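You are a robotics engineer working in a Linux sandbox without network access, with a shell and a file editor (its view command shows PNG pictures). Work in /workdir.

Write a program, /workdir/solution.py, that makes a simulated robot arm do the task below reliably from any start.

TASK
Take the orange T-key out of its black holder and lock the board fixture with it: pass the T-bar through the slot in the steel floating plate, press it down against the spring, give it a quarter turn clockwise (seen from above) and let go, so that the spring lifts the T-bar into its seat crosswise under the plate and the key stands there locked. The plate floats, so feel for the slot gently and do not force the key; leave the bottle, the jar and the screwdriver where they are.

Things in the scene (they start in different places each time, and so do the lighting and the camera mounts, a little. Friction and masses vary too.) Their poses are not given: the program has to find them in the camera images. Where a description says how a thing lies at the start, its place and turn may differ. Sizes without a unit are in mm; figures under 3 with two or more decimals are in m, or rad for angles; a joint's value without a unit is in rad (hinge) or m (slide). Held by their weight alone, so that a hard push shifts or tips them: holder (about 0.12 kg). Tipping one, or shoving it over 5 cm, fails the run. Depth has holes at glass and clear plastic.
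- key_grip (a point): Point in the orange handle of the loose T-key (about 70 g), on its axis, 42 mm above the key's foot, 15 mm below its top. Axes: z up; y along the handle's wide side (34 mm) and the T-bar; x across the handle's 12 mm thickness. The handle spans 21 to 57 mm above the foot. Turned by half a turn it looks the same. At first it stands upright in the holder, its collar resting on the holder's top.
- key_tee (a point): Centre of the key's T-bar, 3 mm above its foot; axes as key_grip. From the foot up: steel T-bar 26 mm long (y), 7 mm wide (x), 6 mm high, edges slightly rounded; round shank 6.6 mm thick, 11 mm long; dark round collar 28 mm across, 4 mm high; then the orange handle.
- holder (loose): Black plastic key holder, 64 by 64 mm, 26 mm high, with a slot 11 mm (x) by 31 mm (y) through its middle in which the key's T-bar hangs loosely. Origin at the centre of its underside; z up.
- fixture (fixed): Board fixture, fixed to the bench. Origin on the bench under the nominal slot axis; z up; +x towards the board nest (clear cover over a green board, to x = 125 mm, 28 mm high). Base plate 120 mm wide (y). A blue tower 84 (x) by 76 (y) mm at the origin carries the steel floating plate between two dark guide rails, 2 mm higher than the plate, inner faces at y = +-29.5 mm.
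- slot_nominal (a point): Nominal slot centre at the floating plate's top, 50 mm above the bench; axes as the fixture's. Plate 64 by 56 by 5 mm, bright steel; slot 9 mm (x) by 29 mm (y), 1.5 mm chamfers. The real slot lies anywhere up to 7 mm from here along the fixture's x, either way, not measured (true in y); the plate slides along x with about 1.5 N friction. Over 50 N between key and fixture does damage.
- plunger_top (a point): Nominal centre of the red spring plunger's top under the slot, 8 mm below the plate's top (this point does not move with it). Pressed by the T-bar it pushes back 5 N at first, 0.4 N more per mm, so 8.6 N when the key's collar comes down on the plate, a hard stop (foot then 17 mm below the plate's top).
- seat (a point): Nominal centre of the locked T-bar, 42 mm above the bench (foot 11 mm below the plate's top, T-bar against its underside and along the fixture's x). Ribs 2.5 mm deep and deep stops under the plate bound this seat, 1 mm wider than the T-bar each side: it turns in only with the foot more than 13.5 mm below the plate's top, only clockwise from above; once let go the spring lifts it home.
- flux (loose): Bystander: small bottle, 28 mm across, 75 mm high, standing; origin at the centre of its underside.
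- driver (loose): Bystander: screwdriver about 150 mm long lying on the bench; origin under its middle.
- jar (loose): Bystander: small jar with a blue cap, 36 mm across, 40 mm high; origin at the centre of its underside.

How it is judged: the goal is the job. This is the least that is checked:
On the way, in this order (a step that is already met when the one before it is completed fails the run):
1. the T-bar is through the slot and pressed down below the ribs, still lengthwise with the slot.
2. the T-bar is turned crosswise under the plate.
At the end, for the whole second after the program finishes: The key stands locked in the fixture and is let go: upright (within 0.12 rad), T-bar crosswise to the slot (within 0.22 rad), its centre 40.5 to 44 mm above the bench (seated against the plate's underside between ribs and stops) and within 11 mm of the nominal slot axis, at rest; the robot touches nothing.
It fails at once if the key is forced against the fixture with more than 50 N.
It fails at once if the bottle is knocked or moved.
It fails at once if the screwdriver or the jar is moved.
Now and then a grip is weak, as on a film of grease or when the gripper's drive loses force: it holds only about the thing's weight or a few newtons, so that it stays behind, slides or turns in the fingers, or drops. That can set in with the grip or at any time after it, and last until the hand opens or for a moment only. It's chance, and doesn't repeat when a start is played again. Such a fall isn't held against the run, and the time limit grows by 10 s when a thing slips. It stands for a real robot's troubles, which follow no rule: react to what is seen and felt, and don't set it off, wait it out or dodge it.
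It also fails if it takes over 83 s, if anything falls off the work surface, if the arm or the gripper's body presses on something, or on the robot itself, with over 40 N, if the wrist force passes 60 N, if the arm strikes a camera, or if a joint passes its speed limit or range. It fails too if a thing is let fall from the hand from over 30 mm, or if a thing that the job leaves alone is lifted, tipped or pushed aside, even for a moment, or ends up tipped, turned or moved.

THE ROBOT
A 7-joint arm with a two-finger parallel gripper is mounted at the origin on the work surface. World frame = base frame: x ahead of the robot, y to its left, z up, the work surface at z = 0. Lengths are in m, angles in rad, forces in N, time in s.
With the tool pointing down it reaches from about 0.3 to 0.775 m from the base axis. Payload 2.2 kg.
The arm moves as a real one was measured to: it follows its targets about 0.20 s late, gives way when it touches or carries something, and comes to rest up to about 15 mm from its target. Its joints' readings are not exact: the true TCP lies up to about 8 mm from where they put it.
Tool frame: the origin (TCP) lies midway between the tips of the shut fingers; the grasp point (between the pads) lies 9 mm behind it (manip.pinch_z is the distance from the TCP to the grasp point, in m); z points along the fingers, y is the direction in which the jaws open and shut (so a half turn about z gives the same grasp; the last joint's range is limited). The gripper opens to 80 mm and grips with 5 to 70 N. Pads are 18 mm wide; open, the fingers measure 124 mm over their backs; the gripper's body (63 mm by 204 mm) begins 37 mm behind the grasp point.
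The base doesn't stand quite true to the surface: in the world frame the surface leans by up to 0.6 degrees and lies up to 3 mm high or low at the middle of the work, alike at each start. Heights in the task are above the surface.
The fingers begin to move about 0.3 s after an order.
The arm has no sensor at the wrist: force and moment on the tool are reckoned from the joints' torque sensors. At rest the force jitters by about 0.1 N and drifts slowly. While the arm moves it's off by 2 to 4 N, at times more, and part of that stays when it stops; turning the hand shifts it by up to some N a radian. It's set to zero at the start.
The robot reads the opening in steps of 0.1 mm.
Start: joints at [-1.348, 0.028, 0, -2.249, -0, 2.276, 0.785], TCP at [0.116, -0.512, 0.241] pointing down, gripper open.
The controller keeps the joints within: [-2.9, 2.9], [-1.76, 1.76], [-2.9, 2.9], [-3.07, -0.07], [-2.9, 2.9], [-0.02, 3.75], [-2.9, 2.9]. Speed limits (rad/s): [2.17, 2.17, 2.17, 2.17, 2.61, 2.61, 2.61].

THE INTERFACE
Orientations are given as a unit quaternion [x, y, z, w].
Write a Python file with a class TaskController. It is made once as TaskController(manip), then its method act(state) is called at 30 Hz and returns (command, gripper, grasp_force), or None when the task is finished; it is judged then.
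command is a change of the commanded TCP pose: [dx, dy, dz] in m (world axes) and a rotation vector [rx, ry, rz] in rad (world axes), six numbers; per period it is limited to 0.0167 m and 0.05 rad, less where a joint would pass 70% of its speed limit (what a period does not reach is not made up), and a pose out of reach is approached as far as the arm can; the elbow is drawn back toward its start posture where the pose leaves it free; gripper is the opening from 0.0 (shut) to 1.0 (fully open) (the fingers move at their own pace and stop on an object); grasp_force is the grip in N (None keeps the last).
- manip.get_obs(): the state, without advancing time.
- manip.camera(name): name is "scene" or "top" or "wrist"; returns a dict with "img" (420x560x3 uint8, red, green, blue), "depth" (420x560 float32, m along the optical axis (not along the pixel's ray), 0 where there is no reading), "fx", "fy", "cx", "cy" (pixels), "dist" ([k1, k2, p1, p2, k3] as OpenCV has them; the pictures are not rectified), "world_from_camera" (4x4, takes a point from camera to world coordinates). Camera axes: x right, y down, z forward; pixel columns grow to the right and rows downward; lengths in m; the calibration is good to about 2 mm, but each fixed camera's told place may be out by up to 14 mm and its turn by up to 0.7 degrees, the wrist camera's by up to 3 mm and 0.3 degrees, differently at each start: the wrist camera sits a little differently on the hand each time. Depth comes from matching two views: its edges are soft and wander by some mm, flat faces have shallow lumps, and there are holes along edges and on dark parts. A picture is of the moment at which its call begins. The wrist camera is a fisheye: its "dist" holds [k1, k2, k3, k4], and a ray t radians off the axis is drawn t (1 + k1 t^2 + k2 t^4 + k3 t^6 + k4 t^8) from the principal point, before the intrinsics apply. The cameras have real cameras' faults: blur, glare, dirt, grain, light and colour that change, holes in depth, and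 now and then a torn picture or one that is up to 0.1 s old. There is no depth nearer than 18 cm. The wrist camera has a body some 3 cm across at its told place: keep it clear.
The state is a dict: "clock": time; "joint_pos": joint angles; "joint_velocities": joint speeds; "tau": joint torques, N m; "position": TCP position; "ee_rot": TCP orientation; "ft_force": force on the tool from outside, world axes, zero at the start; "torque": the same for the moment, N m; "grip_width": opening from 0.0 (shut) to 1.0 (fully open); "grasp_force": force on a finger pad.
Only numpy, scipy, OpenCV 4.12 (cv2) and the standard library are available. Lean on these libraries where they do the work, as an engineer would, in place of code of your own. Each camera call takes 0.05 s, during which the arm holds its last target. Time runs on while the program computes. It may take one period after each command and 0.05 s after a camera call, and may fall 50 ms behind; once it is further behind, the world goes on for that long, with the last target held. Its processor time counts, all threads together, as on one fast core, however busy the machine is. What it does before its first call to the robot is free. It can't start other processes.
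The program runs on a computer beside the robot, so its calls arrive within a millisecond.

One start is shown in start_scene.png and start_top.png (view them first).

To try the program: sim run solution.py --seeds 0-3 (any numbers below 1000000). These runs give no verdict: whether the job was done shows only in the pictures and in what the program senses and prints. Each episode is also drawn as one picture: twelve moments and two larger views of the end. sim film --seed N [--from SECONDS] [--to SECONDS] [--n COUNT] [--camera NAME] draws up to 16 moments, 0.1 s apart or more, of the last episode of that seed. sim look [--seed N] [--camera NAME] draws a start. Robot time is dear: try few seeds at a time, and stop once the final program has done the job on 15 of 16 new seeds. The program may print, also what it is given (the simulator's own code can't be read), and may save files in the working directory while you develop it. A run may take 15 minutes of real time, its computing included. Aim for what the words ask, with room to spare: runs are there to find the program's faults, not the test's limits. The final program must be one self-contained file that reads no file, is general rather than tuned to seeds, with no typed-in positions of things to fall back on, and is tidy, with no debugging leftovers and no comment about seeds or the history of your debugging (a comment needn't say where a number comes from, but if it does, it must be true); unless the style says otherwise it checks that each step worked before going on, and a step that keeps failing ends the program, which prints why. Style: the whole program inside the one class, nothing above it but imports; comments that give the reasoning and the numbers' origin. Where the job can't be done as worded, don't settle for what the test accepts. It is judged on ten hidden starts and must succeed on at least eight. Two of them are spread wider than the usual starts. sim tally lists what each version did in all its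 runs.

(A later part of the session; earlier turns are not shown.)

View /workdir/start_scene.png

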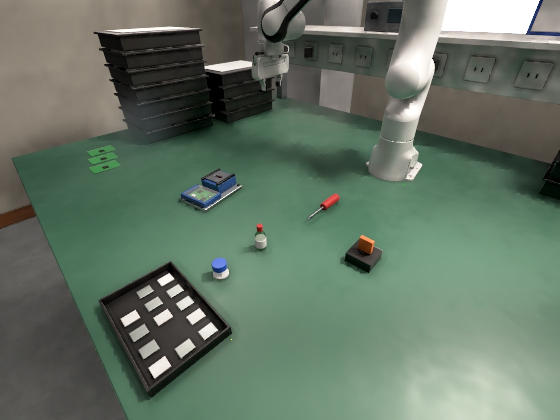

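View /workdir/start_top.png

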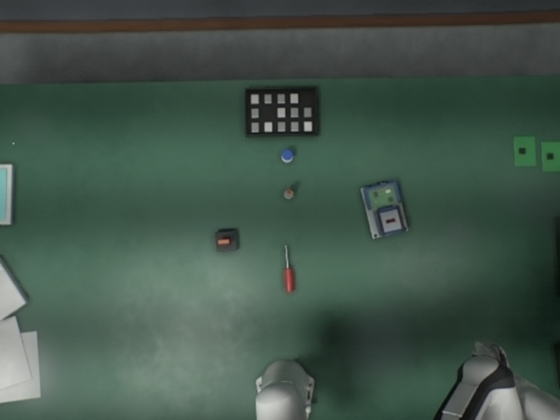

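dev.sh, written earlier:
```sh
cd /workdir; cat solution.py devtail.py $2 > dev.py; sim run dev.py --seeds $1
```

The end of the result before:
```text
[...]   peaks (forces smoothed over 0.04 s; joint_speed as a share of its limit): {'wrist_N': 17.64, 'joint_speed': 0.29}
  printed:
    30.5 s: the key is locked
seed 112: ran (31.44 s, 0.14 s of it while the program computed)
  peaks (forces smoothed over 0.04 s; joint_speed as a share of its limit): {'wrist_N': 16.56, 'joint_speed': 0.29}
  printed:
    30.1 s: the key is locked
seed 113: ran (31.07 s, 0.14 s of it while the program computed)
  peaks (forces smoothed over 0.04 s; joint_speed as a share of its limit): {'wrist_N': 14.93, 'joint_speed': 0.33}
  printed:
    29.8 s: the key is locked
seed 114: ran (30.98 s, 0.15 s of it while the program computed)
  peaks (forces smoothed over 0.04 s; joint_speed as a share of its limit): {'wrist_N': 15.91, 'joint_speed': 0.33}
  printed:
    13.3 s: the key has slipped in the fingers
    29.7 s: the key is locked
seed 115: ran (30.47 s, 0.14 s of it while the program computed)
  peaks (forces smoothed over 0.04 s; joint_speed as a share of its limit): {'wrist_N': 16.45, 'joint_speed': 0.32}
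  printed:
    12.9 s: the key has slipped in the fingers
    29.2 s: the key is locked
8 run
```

```bash
cd /workdir; python3 -c "
import cv2,glob,numpy as np
ims=[]
for s in range(100,116):
    im=cv2.imread(glob.glob(f'pics/film_*_{s}.png')[0]);a=cv2.resize(im[675:875,200:400],(225,225));d=cv2.addWeighted(im[:225,:300],.5,im[450:675,900:1200],.5,0)
    ims.append(cv2.putText(np.hstack([a,d[:,30:270]]),str(s),(3,40),0,.6,(0,255,255),2))
cv2.imwrite('m.png',np.vstack([np.hstack(ims[i:i+4]) for i in range(0,16,4)]))"; sim tally | tail -25; sed -n 1,330p solution.py; awk 'length>120' solution.py
```

View /workdir/m.png

```text
versions 1-5: 21 runs
version 6, dev.py: 1 runs, on seeds 2; peak wrist force 17 N, highest fall 0 mm, largest shift of a thing to be left alone 5 mm
version 7, dev.py: 6 runs, on seeds 2-7; peak wrist force 22 N, highest fall 0 mm, largest shift of a thing to be left alone 9 mm
version 8, dev.py: 4 runs, on seeds 7-10; peak wrist force 17 N, highest fall 0 mm, largest shift of a thing to be left alone 5 mm
version 9, dev.py: 1 runs, on seeds 8; peak wrist force 2 N, highest fall 126 mm, largest shift of a thing to be left alone 5 mm
version 10, dev.py: 1 runs, on seeds 8; peak wrist force 16 N, highest fall 119 mm, largest shift of a thing to be left alone 5 mm
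version 11, dev.py: 1 runs, on seeds 11; peak wrist force 14 N, highest fall 27 mm, largest shift of a thing to be left alone 4 mm
version 12, dev.py: 1 runs, on seeds 12; peak wrist force 20 N, highest fall 84 mm, largest shift of a thing to be left alone 5 mm
version 13, dev.py: 1 runs, on seeds 13; peak wrist force 16 N, highest fall 6 mm, largest shift of a thing to be left alone 6 mm
version 14, dev.py: 1 runs, on seeds 11; peak wrist force 15 N, highest fall 20 mm, largest shift of a thing to be left alone 4 mm
version 15, dev.py: 1 runs, on seeds 14; peak wrist force 15 N, highest fall 124 mm, largest shift of a thing to be left alone 2 mm
version 16, dev.py: 1 runs, on seeds 15; peak wrist force 14 N, highest fall 0 mm, largest shift of a thing to be left alone 4 mm
version 17, solution.py as it stands: 16 runs, on seeds 100-115; peak wrist force 18 N, highest fall 0 mm, largest shift of a thing to be left alone 6 mm
from collections import deque
from itertools import product
from types import SimpleNamespace

import cv2
import numpy as np
from scipy import ndimage
from scipy.optimize import least_squares
from scipy.spatial import ConvexHull
from scipy.spatial.transform import Rotation


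class TaskController:
    """Takes the T-key from its holder and locks the fixture with it.

    Everything is located in depth pictures, because the wrist camera's colour picture is
    all but black in about a third of the starts. The top camera says roughly where things
    are, the wrist camera measures them, and the last centimetres go by touch. Whenever the
    hand has let go of the key, or lost it, the program looks at the key and carries on from
    the state it finds: lying, standing, in the slot, or locked.

    The job is written as generators that yield one command per period. Units are m, rad,
    N and s. Sizes of things are from the task's description unless a comment says otherwise.
    """

    DT = 1 / 30
    # Logged moves trail their targets by 7 to 8 periods, and joint friction leaves a dead
    # band of about +-4 mm. A PI loop on the measured pose removes that; its gains were tuned
    # on a model fitted to those logs, where higher ones did worse.
    LAG, KP, KI = 8, 0.5, 3.8
    # The loop is switched off in z while the key is pressed: the arm then acts as a spring
    # of about 0.55 N/mm (measured), so that a steady target means a steady force.
    PRESSING = np.array([1, 1, 0, 1, 1, 1])

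    # 30 N holds the 12 N press, yet on 18 mm pads passes on only about 0.5 N m, so a jammed
    # T-bar pries the fingers open before it bears on the fixture with 50 N.
    GRIP = 30.0
    PLAY = 0.024                            # how much wider than the handle the fingers open
    THICK, WIDE = 0.012, 0.034              # the handle
    KEY_TOP, KEY_GRIP = 0.057, 0.042        # above the key's foot
    HOLDER, COLLAR, PLATE = 0.026, 0.017, 0.050
    STOP, SEAT = 0.017, 0.011               # foot below the plate's top: hard stop, locked
    # The seat's stops leave 4.4 degrees (1 mm at 13 mm radius). Going 1.5 degrees past the
    # quarter turn clears the ribs and lets the stops centre the T-bar without jamming it.
    TURN = np.radians(91.5)
    # In the depth pictures of twelve starts the fingertips' outline ended, on average, 7 mm
    # ahead of the tool's axis, and their gap looked 1 mm wider than it was.
    TIP_FRONT, TIP_SLACK = 0.007, 0.001
    # A lying key is picked up with the hand leaning this far, and stood up with it leaning
    # about as far the other way: both the gripper's body and the camera then stay about
    # 15 mm clear of the bench. The twist (see twist) keeps all joints in range meanwhile.
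    PICK_LEAN, PARK_TWIST = np.radians(50), np.radians(95)

    class Failure(Exception):
        """The job cannot be finished."""

    class Setback(Exception):
        """A step went wrong: let go, look at the key and try again."""

    def __init__(self, manip):
        self.manip = manip
        self.opening = 0.080
        self.holding = self.watchful = False
        self.level = Rotation.identity()    # the bench's tilt as the wrist camera last saw it
        self.eye_shift = np.zeros(3)        # correction of the wrist camera's place, tool axes
        self.creep = None                   # see measure_creep
        self.anchor = None                  # see tick
        self.site = None                    # see park
        self.deadline = 83.0
        self.rays = {}
        self.script = self.main()

    def act(self, state):
        self.state = state
        self.pos = np.array(state["position"])
        self.rot = Rotation.from_quat(state["ee_rot"])
        self.gap = 0.080 * state["grip_width"]
        try:
            return next(self.script), self.opening / 0.080, self.GRIP
        except StopIteration:
            return None
        except self.Failure as why:
            self.say(f"giving up: {why}")
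            return None

    def say(self, text):
        print(f"{self.state['clock']:.1f} s: {text}")

    # ---------------------------------------------------------------- the job

    def main(self):
        self.start_servo()
        self.calibrate_eye()
        self.find_layout()
        self.opening = self.THICK + self.PLAY
        height = self.HOLDER - self.COLLAR + self.KEY_TOP
        told = SimpleNamespace(pos=np.r_[self.holder.pos[:2], height], height=height, yaw=self.holder.yaw)
        key = yield from self.look_at_handle(told)
        if not key:
            raise self.Failure("no key stands in the holder")
        # The top camera's pose is out by up to 3 cm, but much the same for all it saw.
        self.top_shift = key.pos - told.pos
        self.slot = SimpleNamespace(pos=np.r_[self.fixture.pos[:2], self.PLATE] + self.top_shift,
                                    height=self.PLATE, yaw=self.fixture.yaw, drift=0.0)

        for _ in range(8):
            # Where the key should stand when it is next looked for; each step updates this.
            self.expected = key if key.upright else None
            self.watchful = True
            try:
                if key.upright:
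                    yield from self.lock(key)
                elif self.is_parked(key):
                    yield from self.stand_up(key)
                else:
                    yield from self.park(key)
            except self.Setback as why:
                self.say(why)
            self.holding = self.watchful = False
            yield from self.let_go()
            if self.state["clock"] > self.deadline - 4:
                raise self.Failure("no time is left to look at the key")
            key = yield from self.find_key()
            if self.is_locked(key):
                self.say("the key is locked")
                return
        raise self.Failure("the key is still not locked after eight tries")

    def lock(self, key):
        """Grasp the standing key, put it in the slot unless it is there, press and turn."""
        if self.in_slot(key):
            # The slot, not the handle of a key that may lean, is what to turn about.
            done = self.wrap(self.slot.yaw - key.yaw - np.pi / 4, np.pi) + np.pi / 4
            top = self.slot.pos + self.up * (key.height - self.slot.height)
            yield from self.grasp_standing(top, self.hand_yaw(self.slot.yaw, top) - done)
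        else:
            done = 0.0
            yield from self.grasp_standing(key.pos, self.hand_yaw(key.yaw, key.pos))
            yield from self.lift()
            yield from self.insert()
        proud = self.KEY_TOP - self.SEAT
        self.expected = SimpleNamespace(pos=self.slot.pos + self.up * proud, height=self.PLATE + proud, yaw=None)
        yield from self.press()
        yield from self.turn(done - self.TURN)

    def in_slot(self, key):
        # On the plunger the handle's top is 49 mm above the plate, on the plate itself 57 mm.
        return (key.upright and np.linalg.norm((key.pos - self.slot.pos)[:2]) < 0.025
                and 0.038 < key.height - self.PLATE < 0.053)

    def is_locked(self, key):
        """Measures the plate anew if the key is in it, and judges the key against it."""
        if not self.in_slot(key):
            return False
        self.slot = self.fit_plate(key.view, key.pos, keyed=True) or self.slot
        # Caught on a rib the key would stand 2.5 mm lower, unlocked 3 mm higher.
        sunk = self.KEY_TOP - (key.height - self.slot.height)
        skew = self.wrap(key.yaw - self.slot.yaw - np.pi / 2, np.pi)
        off_axis = self.turned((key.pos - self.slot.pos)[:2], -self.slot.yaw) + [self.slot.drift, 0]
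        return abs(sunk - self.SEAT) < 0.0012 and abs(skew) < 0.15 and np.linalg.norm(off_axis) < 0.010

    def grasp_standing(self, top, yaw):
        rot = self.down(yaw)
        goal = top - self.up * (self.KEY_TOP - self.KEY_GRIP + self.manip.pinch_z)
        goal = self.aim(goal, goal)
        self.opening = self.THICK + self.PLAY
        yield from self.move(goal + 0.045 * self.up, rot)
        yield from self.move(goal, rot, speed=0.045)
        yield from self.settle(0.001, 0.7)
        # The key's pose in the hand: its foot in tool axes, and its lean about the jaws' axis.
        self.foot = rot.inv().apply(goal - self.pos) * [1, 0, 1] + [0, 0, self.KEY_GRIP - self.manip.pinch_z]
        self.lean = 0.0
        self.unloaded = self.state["ft_force"][2]
        yield from self.close(self.THICK)

    def close(self, width):
        """Shut the fingers on the handle; shut them anew if the drive gives too little force."""
        wide = self.opening
        for _ in range(3):
            self.opening = 0.0
            yield from self.wait(0.85, stiff=0)
            if abs(self.gap - width) > 0.003:
                raise self.Setback(f"the fingers shut to {1e3 * self.gap:.0f} mm, not {1e3 * width:.0f} mm")
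            if self.state["grasp_force"] > self.GRIP / 2:
                self.holding = True
                return
            self.say("the grip is weak, gripping again")
            self.opening = wide
            yield from self.wait(0.6, stiff=0)
        raise self.Setback("the grip stays weak")

    def lift(self):
        """Straight up: slowly out of the holder, then until the foot clears the 75 mm bottle."""
        yield from self.move(self.ref_pos + 0.03 * self.up, speed=0.05)
        yield from self.move(np.r_[self.ref_pos[:2], max(self.ref_pos[2], self.slot.pos[2] + 0.10)])

    def let_go(self):
        if self.anchor is not None:
            yield from self.ease()
        self.opening = min(max(self.opening, max(self.gap, self.THICK) + self.PLAY), 0.080)
        if self.gap > 0.007:
            yield from self.wait(0.6, stiff=0)      # the fingers start 0.3 s late
        yield from self.move(self.ref_pos + 0.05 * self.up)

    def measure_creep(self):
        """Find by how much a fixed point seems to move, per metre that the hand goes down.

        The camera's true tilt differs from the joints' account of it by about a degree. Over
        the 8 cm that the key must go down blind (no depth nearer than 18 cm) that makes 1.5 mm,
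        more than the slot's 1 mm of play. Looks from two heights measure it.
        """
        high = yield from self.look_at_slot(0.20, 0.015)
        low = yield from self.look_at_slot(0.11, 0.005)
        creep = np.clip((low.pos - high.pos) / (high.range - low.range), -0.03, 0.03) * [1, 1, 0]
        self.creep = Rotation.from_euler("z", -self.azimuth(low.pos)).apply(creep)

    def aim(self, point, goal):
        """Where a point that was just seen will seem to be once the hand has gone down to goal."""
        if self.creep is None:
            return point
        return point + Rotation.from_euler("z", self.azimuth(point)).apply(self.creep) * (self.pos - goal)[2]

    def insert(self):
        """Bring the T-bar into the slot; after a miss look again and try a little to one side."""
        if self.creep is None:
            yield from self.measure_creep()
        else:
            yield from self.look_at_slot(0.11, 0.005)
        # Steps of about the T-bar's play, along (x) and across (y) the slot, in tool axes.
        offsets = deque([(0, 0), (-0.0013, 0), (0, -0.0013), (0, 0.0013), (0.0015, 0)])
        for _ in range(7):
            square = self.down(self.hand_yaw(self.slot.yaw, self.slot.pos))
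            rot = square * Rotation.from_rotvec([0, -self.lean, 0])
            mouth = self.slot.pos + square.apply([*offsets[0], 0]) - rot.apply(self.foot)
            if (yield from self.feel_for_slot(self.aim(mouth, mouth), rot)):
                return
            self.say("the T-bar missed the slot")
            touched = self.depth()
            yield from self.move(self.ref_pos + 0.03 * self.up)
            yield from self.look_at_slot(0.11, 0.005)
            if self.slipped:
                continue
            if 0.002 < abs(touched) < 0.006:
                # The plate was not felt where expected, so the outline's distance was off:
                # move the foot along the camera's ray through the T-bar's end.
                ray = self.foot + [0.013, 0, 0] - self.eye_in_hand
                self.foot = self.foot - ray * touched / ray[2]
            offsets.rotate(-1)
        raise self.Failure("the T-bar does not find the slot")

    def feel_for_slot(self, mouth, rot):
        """Go down at 12 mm/s; True once the foot is through the plate, False if it meets 7 N.

        The run-up is long and slants outward, so that shoulder and elbow are sliding steadily
        one way, not sticking, by the time the foot is at the plate.
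        """
        slant = self.up - 0.12 * np.r_[mouth[:2], 0] / np.hypot(*mouth[:2])
        yield from self.move(mouth + 0.032 * slant, rot)
        for period in range(170):
            way = slant if (self.ref_pos - mouth) @ self.up > 0 else self.up
            yield self.tick(self.ref_pos - way * 0.012 * self.DT)
            if period < 30:
                # The force reading has an offset of its own while the arm moves: tare it now.
                self.unloaded += 0.2 * self.load()
            elif self.depth() > 0.006:
                return True
            elif self.load() > 7:
                break
        return False

    def depth(self):
        """How far the key's foot is below the plate's top, if it has not slipped."""
        return (self.slot.pos - self.pos - self.rot.apply(self.foot)) @ self.up

    def load(self):
        return self.state["ft_force"][2] - self.unloaded

    def press(self):
        """Down to the hard stop: 11.5 N is the spring's 8.6 N and the force reading's error."""
        self.ref_pos = np.r_[self.pos[:2], self.ref_pos[2]]
        self.anchor = self.bias[:2]
        # A plate more than 4 mm off the nominal axis is taken along on the way, since the
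        # turn can shift it by a few mm more and the key must end within 11 mm.
        pull = np.clip(self.slot.drift, -0.004, 0.004) - self.slot.drift
        pull = pull * np.array([np.cos(self.slot.yaw), np.sin(self.slot.yaw), 0])
        for period in range(120):
            if (self.load() > 11.5 and self.error[2] < -0.012) or self.depth() > self.STOP + 0.004:
                break
            step = pull / 30 * (period < 30) - self.up * 0.018 * self.DT
            yield self.tick(self.ref_pos + step, stiff=self.PRESSING)
        yield from self.wait(0.3, self.PRESSING)
        # Too shallow, the T-bar would not clear the ribs; too deep, the fingers have slid.
        if not -0.0025 < self.depth() - self.STOP < 0.004 or self.load() < 8:
            raise self.Setback(f"no hard stop: {self.load():.0f} N at {1e3 * self.depth():.0f} mm")

    def turn(self, angle):
        """Turn about the key's own axis, which is a few mm off the tool's, and keep pressing."""
        start, axis, depth = self.ref_rot, self.ref_pos + self.ref_rot.apply(self.foot), self.depth()
        for share in np.r_[self.ramp(0.9 + abs(angle) / 0.8), np.ones(15)]:
            rot = Rotation.from_rotvec(self.up * share * angle) * start
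            yield self.tick(axis - rot.apply(self.foot), rot, self.PRESSING)
            if self.gap > self.THICK + 0.0015:
                raise self.Setback("the key is prying the fingers open")
            if abs(self.depth() - depth) > 0.0025:
                raise self.Setback("the key is sliding in the fingers")

    def ease(self):
        """Take the push away and let the spring lift the key, before the fingers open.

        Let go of at full compression, a key that is not locked would be thrown out (0.06 J
        would lift its 70 g by 9 cm). The push is gone once the target is above the hand.
        """
        for _ in range(120):
            if self.error[2] > 0.002 or self.load() < -3:
                break
            yield self.tick(self.ref_pos + self.up * 0.020 * self.DT, stiff=self.PRESSING)
        self.anchor = None

    # ---------------------------------------------------------------- a key that has fallen

    def find_key(self):
        """Look where the key ought to stand; failing that, search for it from higher up."""
        lost_at, expected = self.pos, self.expected
        if expected and np.linalg.norm((expected.pos - lost_at)[:2]) < 0.06:
            key = yield from self.look_at_handle(expected)
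            if key:
                return key
        if self.site is not None and np.linalg.norm((self.site - lost_at)[:2]) < 0.06:
            key = yield from self.look_at_loose_key(self.site, self.azimuth(self.site) + self.PARK_TWIST)
            if key:
```

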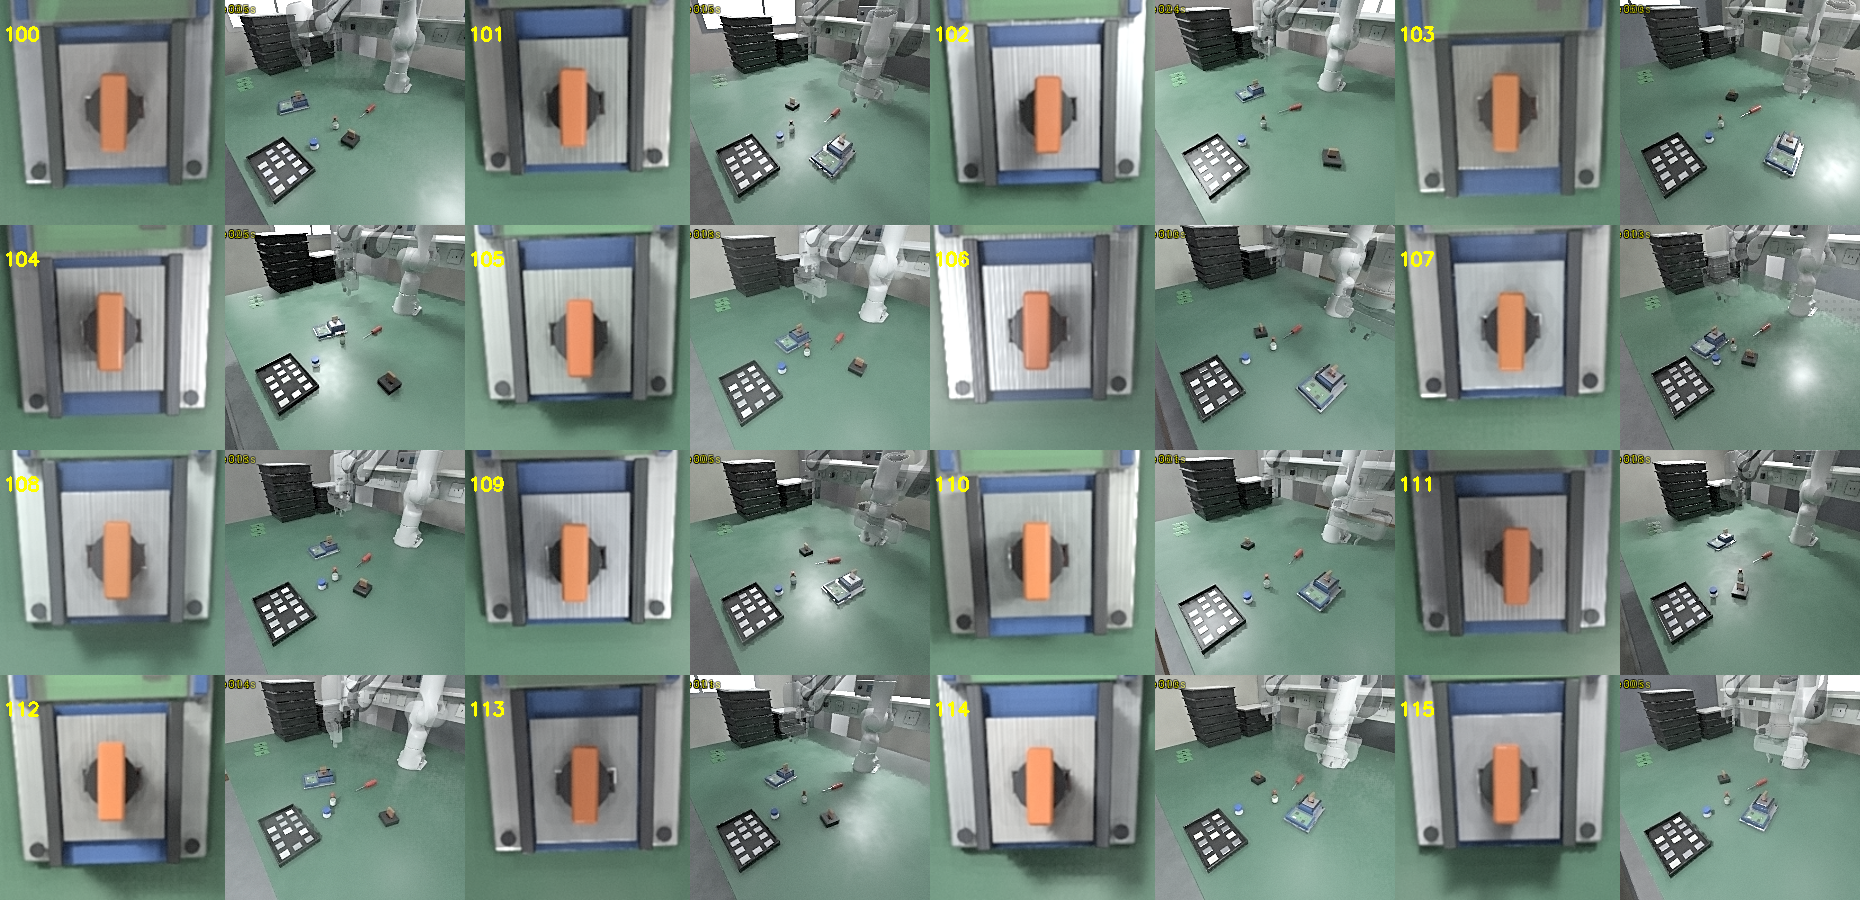

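```bash
cd /workdir; for s in 100 101 102 104 107 111; do sim film --seed $s --camera top --from 0 --to 29 --n 2; done; sim film --seed 102 --camera wrist --from 7 --to 12.5 --n 12; python3 -c "
import cv2,glob
for f in sorted(glob.glob('pics/part_*_1[01]?.png')): print(f,cv2.imread(f).shape)"
```

```text
picture: /workdir/pics/part_1_100.png
picture: /workdir/pics/part_2_101.png
picture: /workdir/pics/part_3_102.png
picture: /workdir/pics/part_4_104.png
picture: /workdir/pics/part_5_107.png
picture: /workdir/pics/part_6_111.png
picture: /workdir/pics/part_7_102.png
pics/part_1_100.png (450, 1200, 3)
pics/part_2_101.png (450, 1200, 3)
pics/part_3_102.png (450, 1200, 3)
pics/part_4_104.png (450, 1200, 3)
pics/part_5_107.png (450, 1200, 3)
pics/part_6_111.png (450, 1200, 3)
pics/part_7_102.png (675, 1200, 3)
```

```bash
cd /workdir; python3 -c "
import cv2,glob,numpy as np
o=[]
for f in sorted(glob.glob('pics/part_[1-6]_1[01]?.png')):
    im=cv2.imread(f);a,b=im[:,:600],im[:,600:];g=lambda x:cv2.cvtColor(x,6)
    o.append(cv2.resize(np.dstack([g(a),g(a),g(b)])[130:340,160:450],None,fx=2.2,fy=2.2))
cv2.imwrite('m.png',np.vstack([np.hstack(o[:3]),np.hstack(o[3:])]))"
```

View /workdir/m.png

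View /workdir/pics/part_7_102.png

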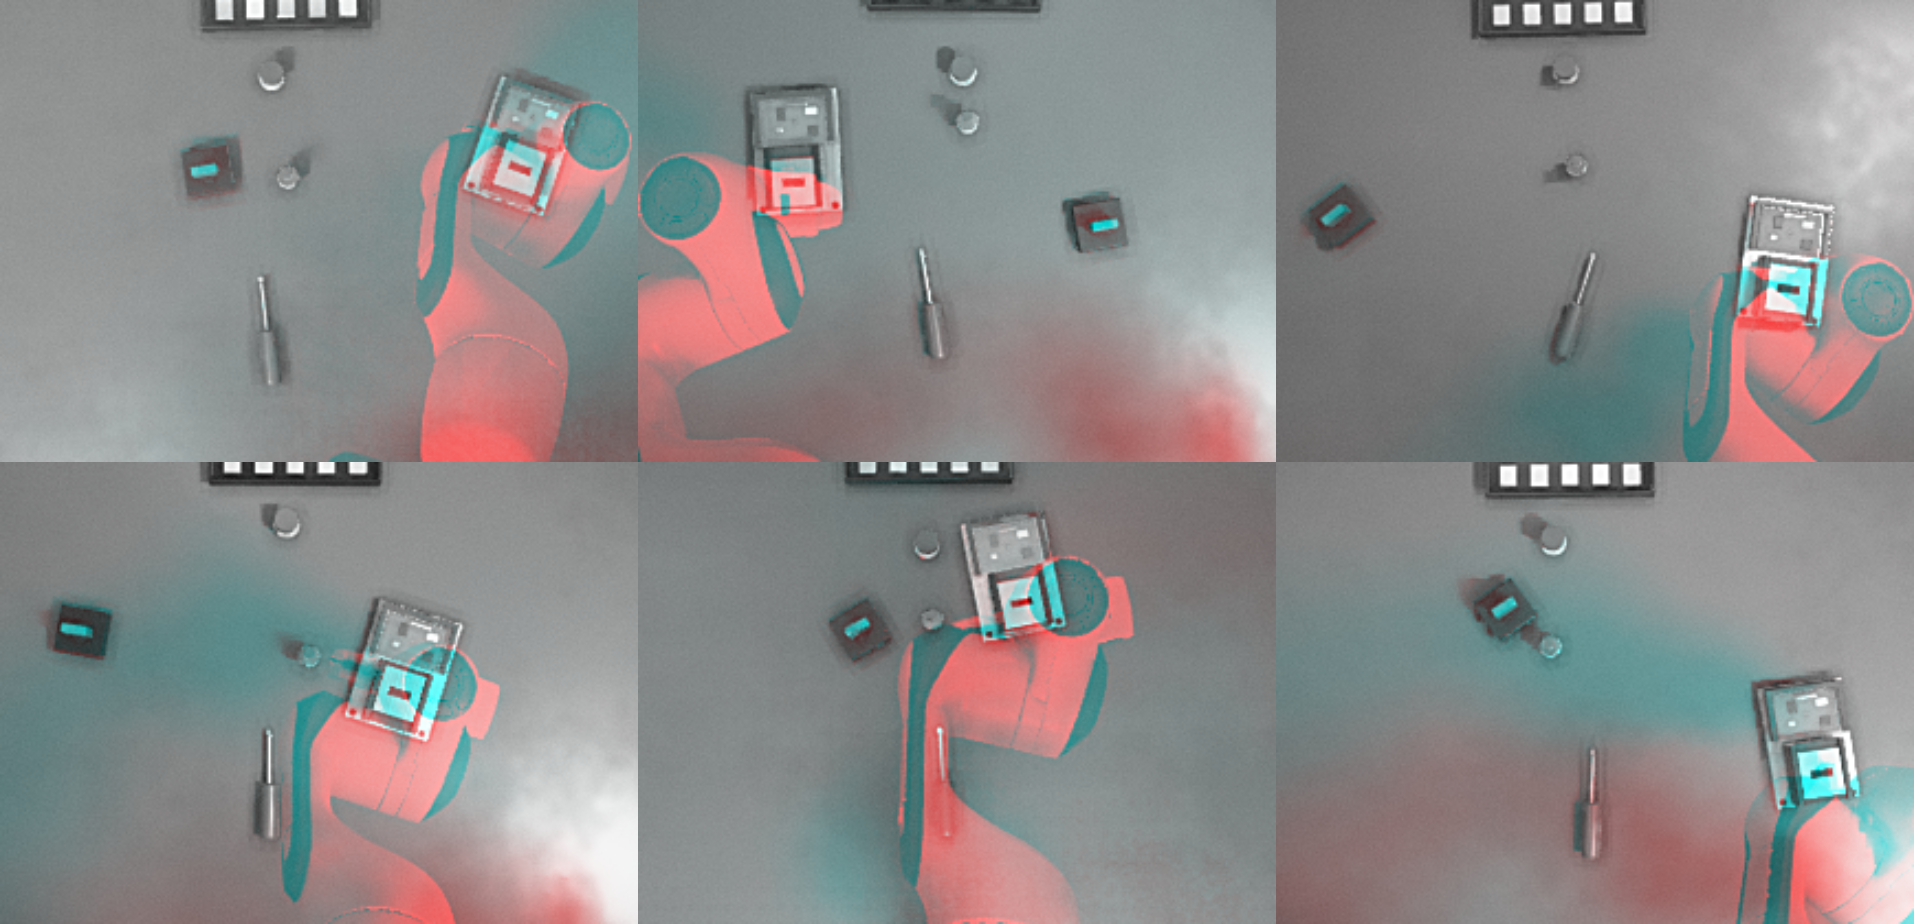

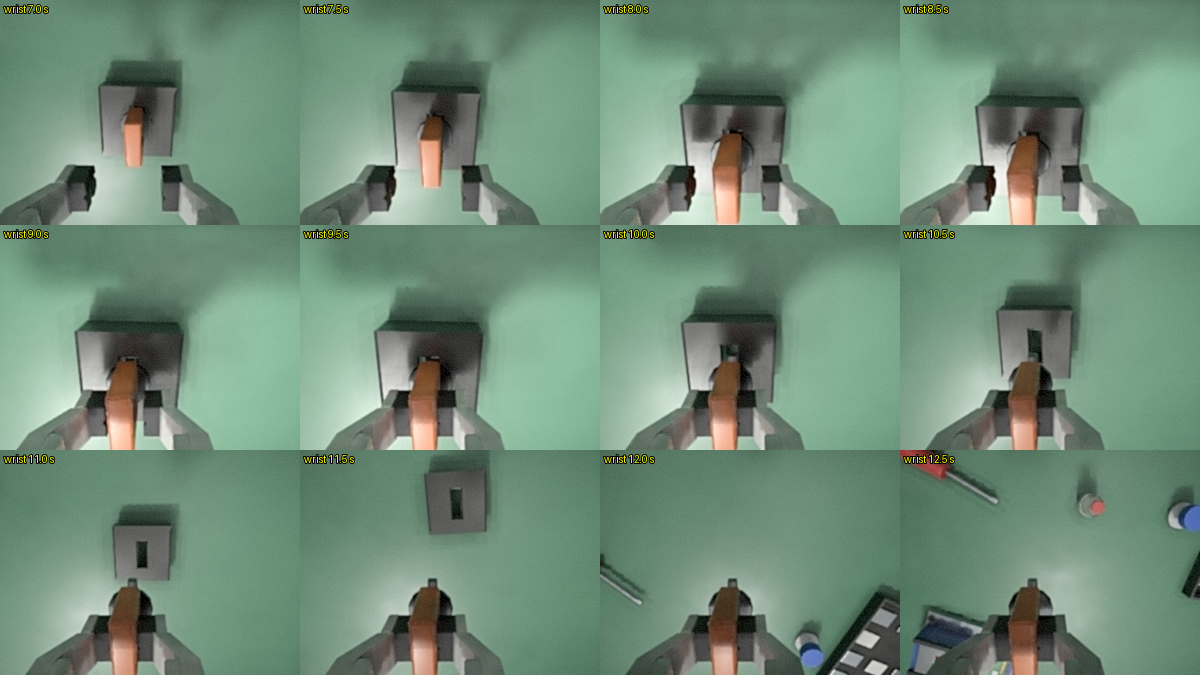

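```bash
cd /workdir; sed -i "s/DELAY=.*/DELAY=6.3/" drop.py; bash dev.sh 116 drop.py; sim tally | tail -2; rm -rf d __pycache__ z*.png c?.png a.png b.png m.png; mkdir -p dev_files; mv p0.py p1.py u.py v0.py v1.py v1s.py show.py plot.py pl.py sh.py mo.py sil.py fing.py id.py sur.py tune.py tune2.py kin.py dev.py devtail.py dev.sh drop.py looks.txt dev_files/; ls
```

```text
seed 116: ran (20.93 s, 0.5 s of it while the program computed)
  peaks (forces smoothed over 0.04 s; joint_speed as a share of its limit): {'wrist_N': 1.64, 'joint_speed': 0.29}
  printed:
    13.7 s: foot [ 0.0004 -0.0002  0.0329] -0.0 drift 0.0062
    15.7 s: foot [ 0.0002 -0.0002  0.033 ] -0.0 drift 0.0062
    16.3 s: the key is gone from the fingers
    19.0 s: loose {'upright': 0.0, 'pos': [0.367, -0.056, 0.016], 'yaw': 3.14, 'axis': [0.98, -0.003, -0.201], 'width': 0.034}
    19.6 s: giving up: the key lies where the hand cannot take it without touching a bystander
    log 60234 wrist brightness 38.0
seed 116 drawn, picture: /workdir/pics/film_57_116.png
1 run
version 17, solution.py as it stands: 16 runs, on seeds 100-115; peak wrist force 18 N, highest fall 0 mm, largest shift of a thing to be left alone 6 mm
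version 18, dev.py: 1 runs, on seeds 116; peak wrist force 2 N, highest fall 50 mm, largest shift of a thing to be left alone 53 mm
dev_files
pics
solution.py
start_scene.png
start_top.png
```

View /workdir/pics/film_57_116.png

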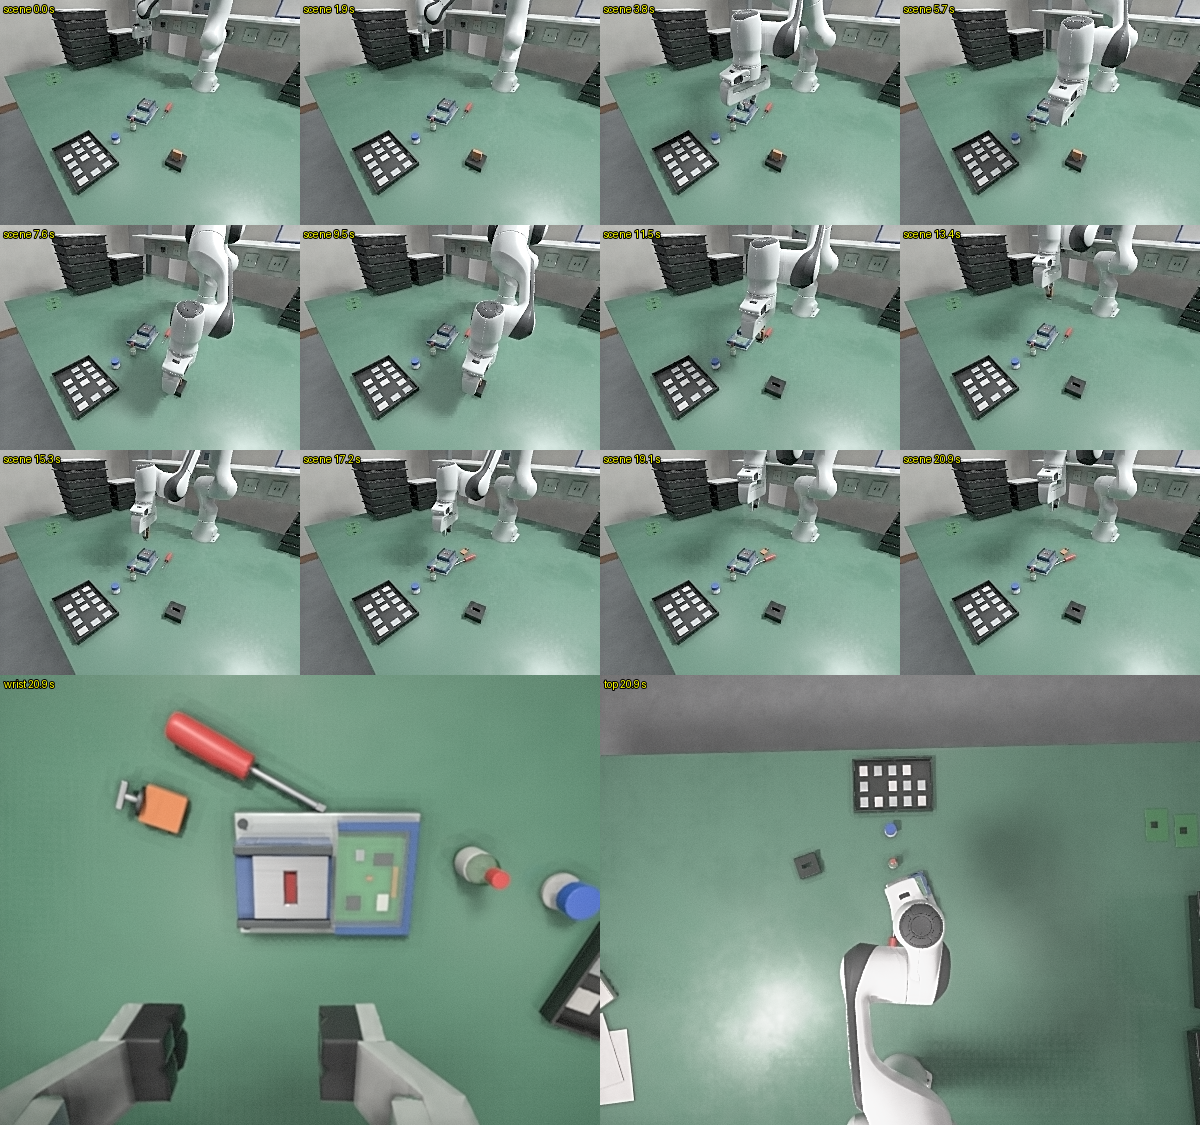

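```bash
cd /workdir; mkdir -p d; sed -i "s/DELAY=.*/DELAY=5.0/" dev_files/drop.py; cat solution.py dev_files/devtail.py dev_files/drop.py > dev.py; sim run dev.py --seeds 117; sim tally | tail -3; rm -rf d dev.py
```

```text
seed 117: ran (82.06 s, 1.26 s of it while the program computed)
  peaks (forces smoothed over 0.04 s; joint_speed as a share of its limit): {'wrist_N': 15.16, 'joint_speed': 0.5}
  printed:
    13.4 s: foot [0.0006 0.     0.0325] -0.0 drift 0.0054
    14.6 s: the key is gone from the fingers
    17.1 s: loose {'upright': 0.0, 'pos': [0.313, -0.443, 0.02], 'yaw': 0.659, 'axis': [-0.776, -0.595, 0.209], 'width': 0.034}
    20.2 s: loose {'upright': 0.0, 'pos': [0.313, -0.435, 0.017], 'yaw': -2.547, 'axis': [0.81, 0.543, -0.223], 'width': 0.034}
    34.7 s: touched [ 0.0012 -0.0013 -0.0026] [-1.1   0.61  0.06 -2.11 -0.11  2.74 -0.78]
    37.8 s: loose {'upright': 0.0, 'pos': [0.297, -0.494, 0.018], 'yaw': 0.545, 'axis': [-0.835, -0.511, -0.203], 'width': 0.034}
    42.2 s: touched [ 0.0012 -0.0006 -0.0046] [-1.58  0.81  0.38 -1.89  0.76  2.25 -1.68]
    48.8 s: touched [ 0.0006 -0.0021 -0.0045] [-0.39  0.78 -0.46 -1.91 -0.75  2.21  0.08]
    64.4 s: foot [0.0056 0.0004 0.0339] -0.0 drift 0.0056
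    66.5 s: foot [0.005  0.0003 0.0345] -0.0 drift 0.0055
    70.0 s: mouth [-0.     -0.      0.0002]
    70.6 s: felt True 0.0064
    72.3 s: pressed 0.0172 12.2432 [-0.0015  0.0001 -0.0171]
    75.7 s: turned 0.0174 14.5038 [-0.0009  0.0016 -0.017 ]
    77.2 s: eased 0.011 -2.3144 [0.0021 0.0014 0.0026]
    80.6 s: end 0.0108 -0.0364 [-0.0017  0.0008] 0.0031
    80.6 s: the key is locked
    log 86098 wrist brightness 0.0
seed 117 drawn, picture: /workdir/pics/film_58_117.png
1 run
version 17, solution.py as it stands: 16 runs, on seeds 100-115; peak wrist force 18 N, highest fall 0 mm, largest shift of a thing to be left alone 6 mm
version 18, dev.py: 1 runs, on seeds 116; peak wrist force 2 N, highest fall 50 mm, largest shift of a thing to be left alone 53 mm
version 19, dev.py: 1 runs, on seeds 117; peak wrist force 15 N, highest fall 91 mm, largest shift of a thing to be left alone 5 mm
```

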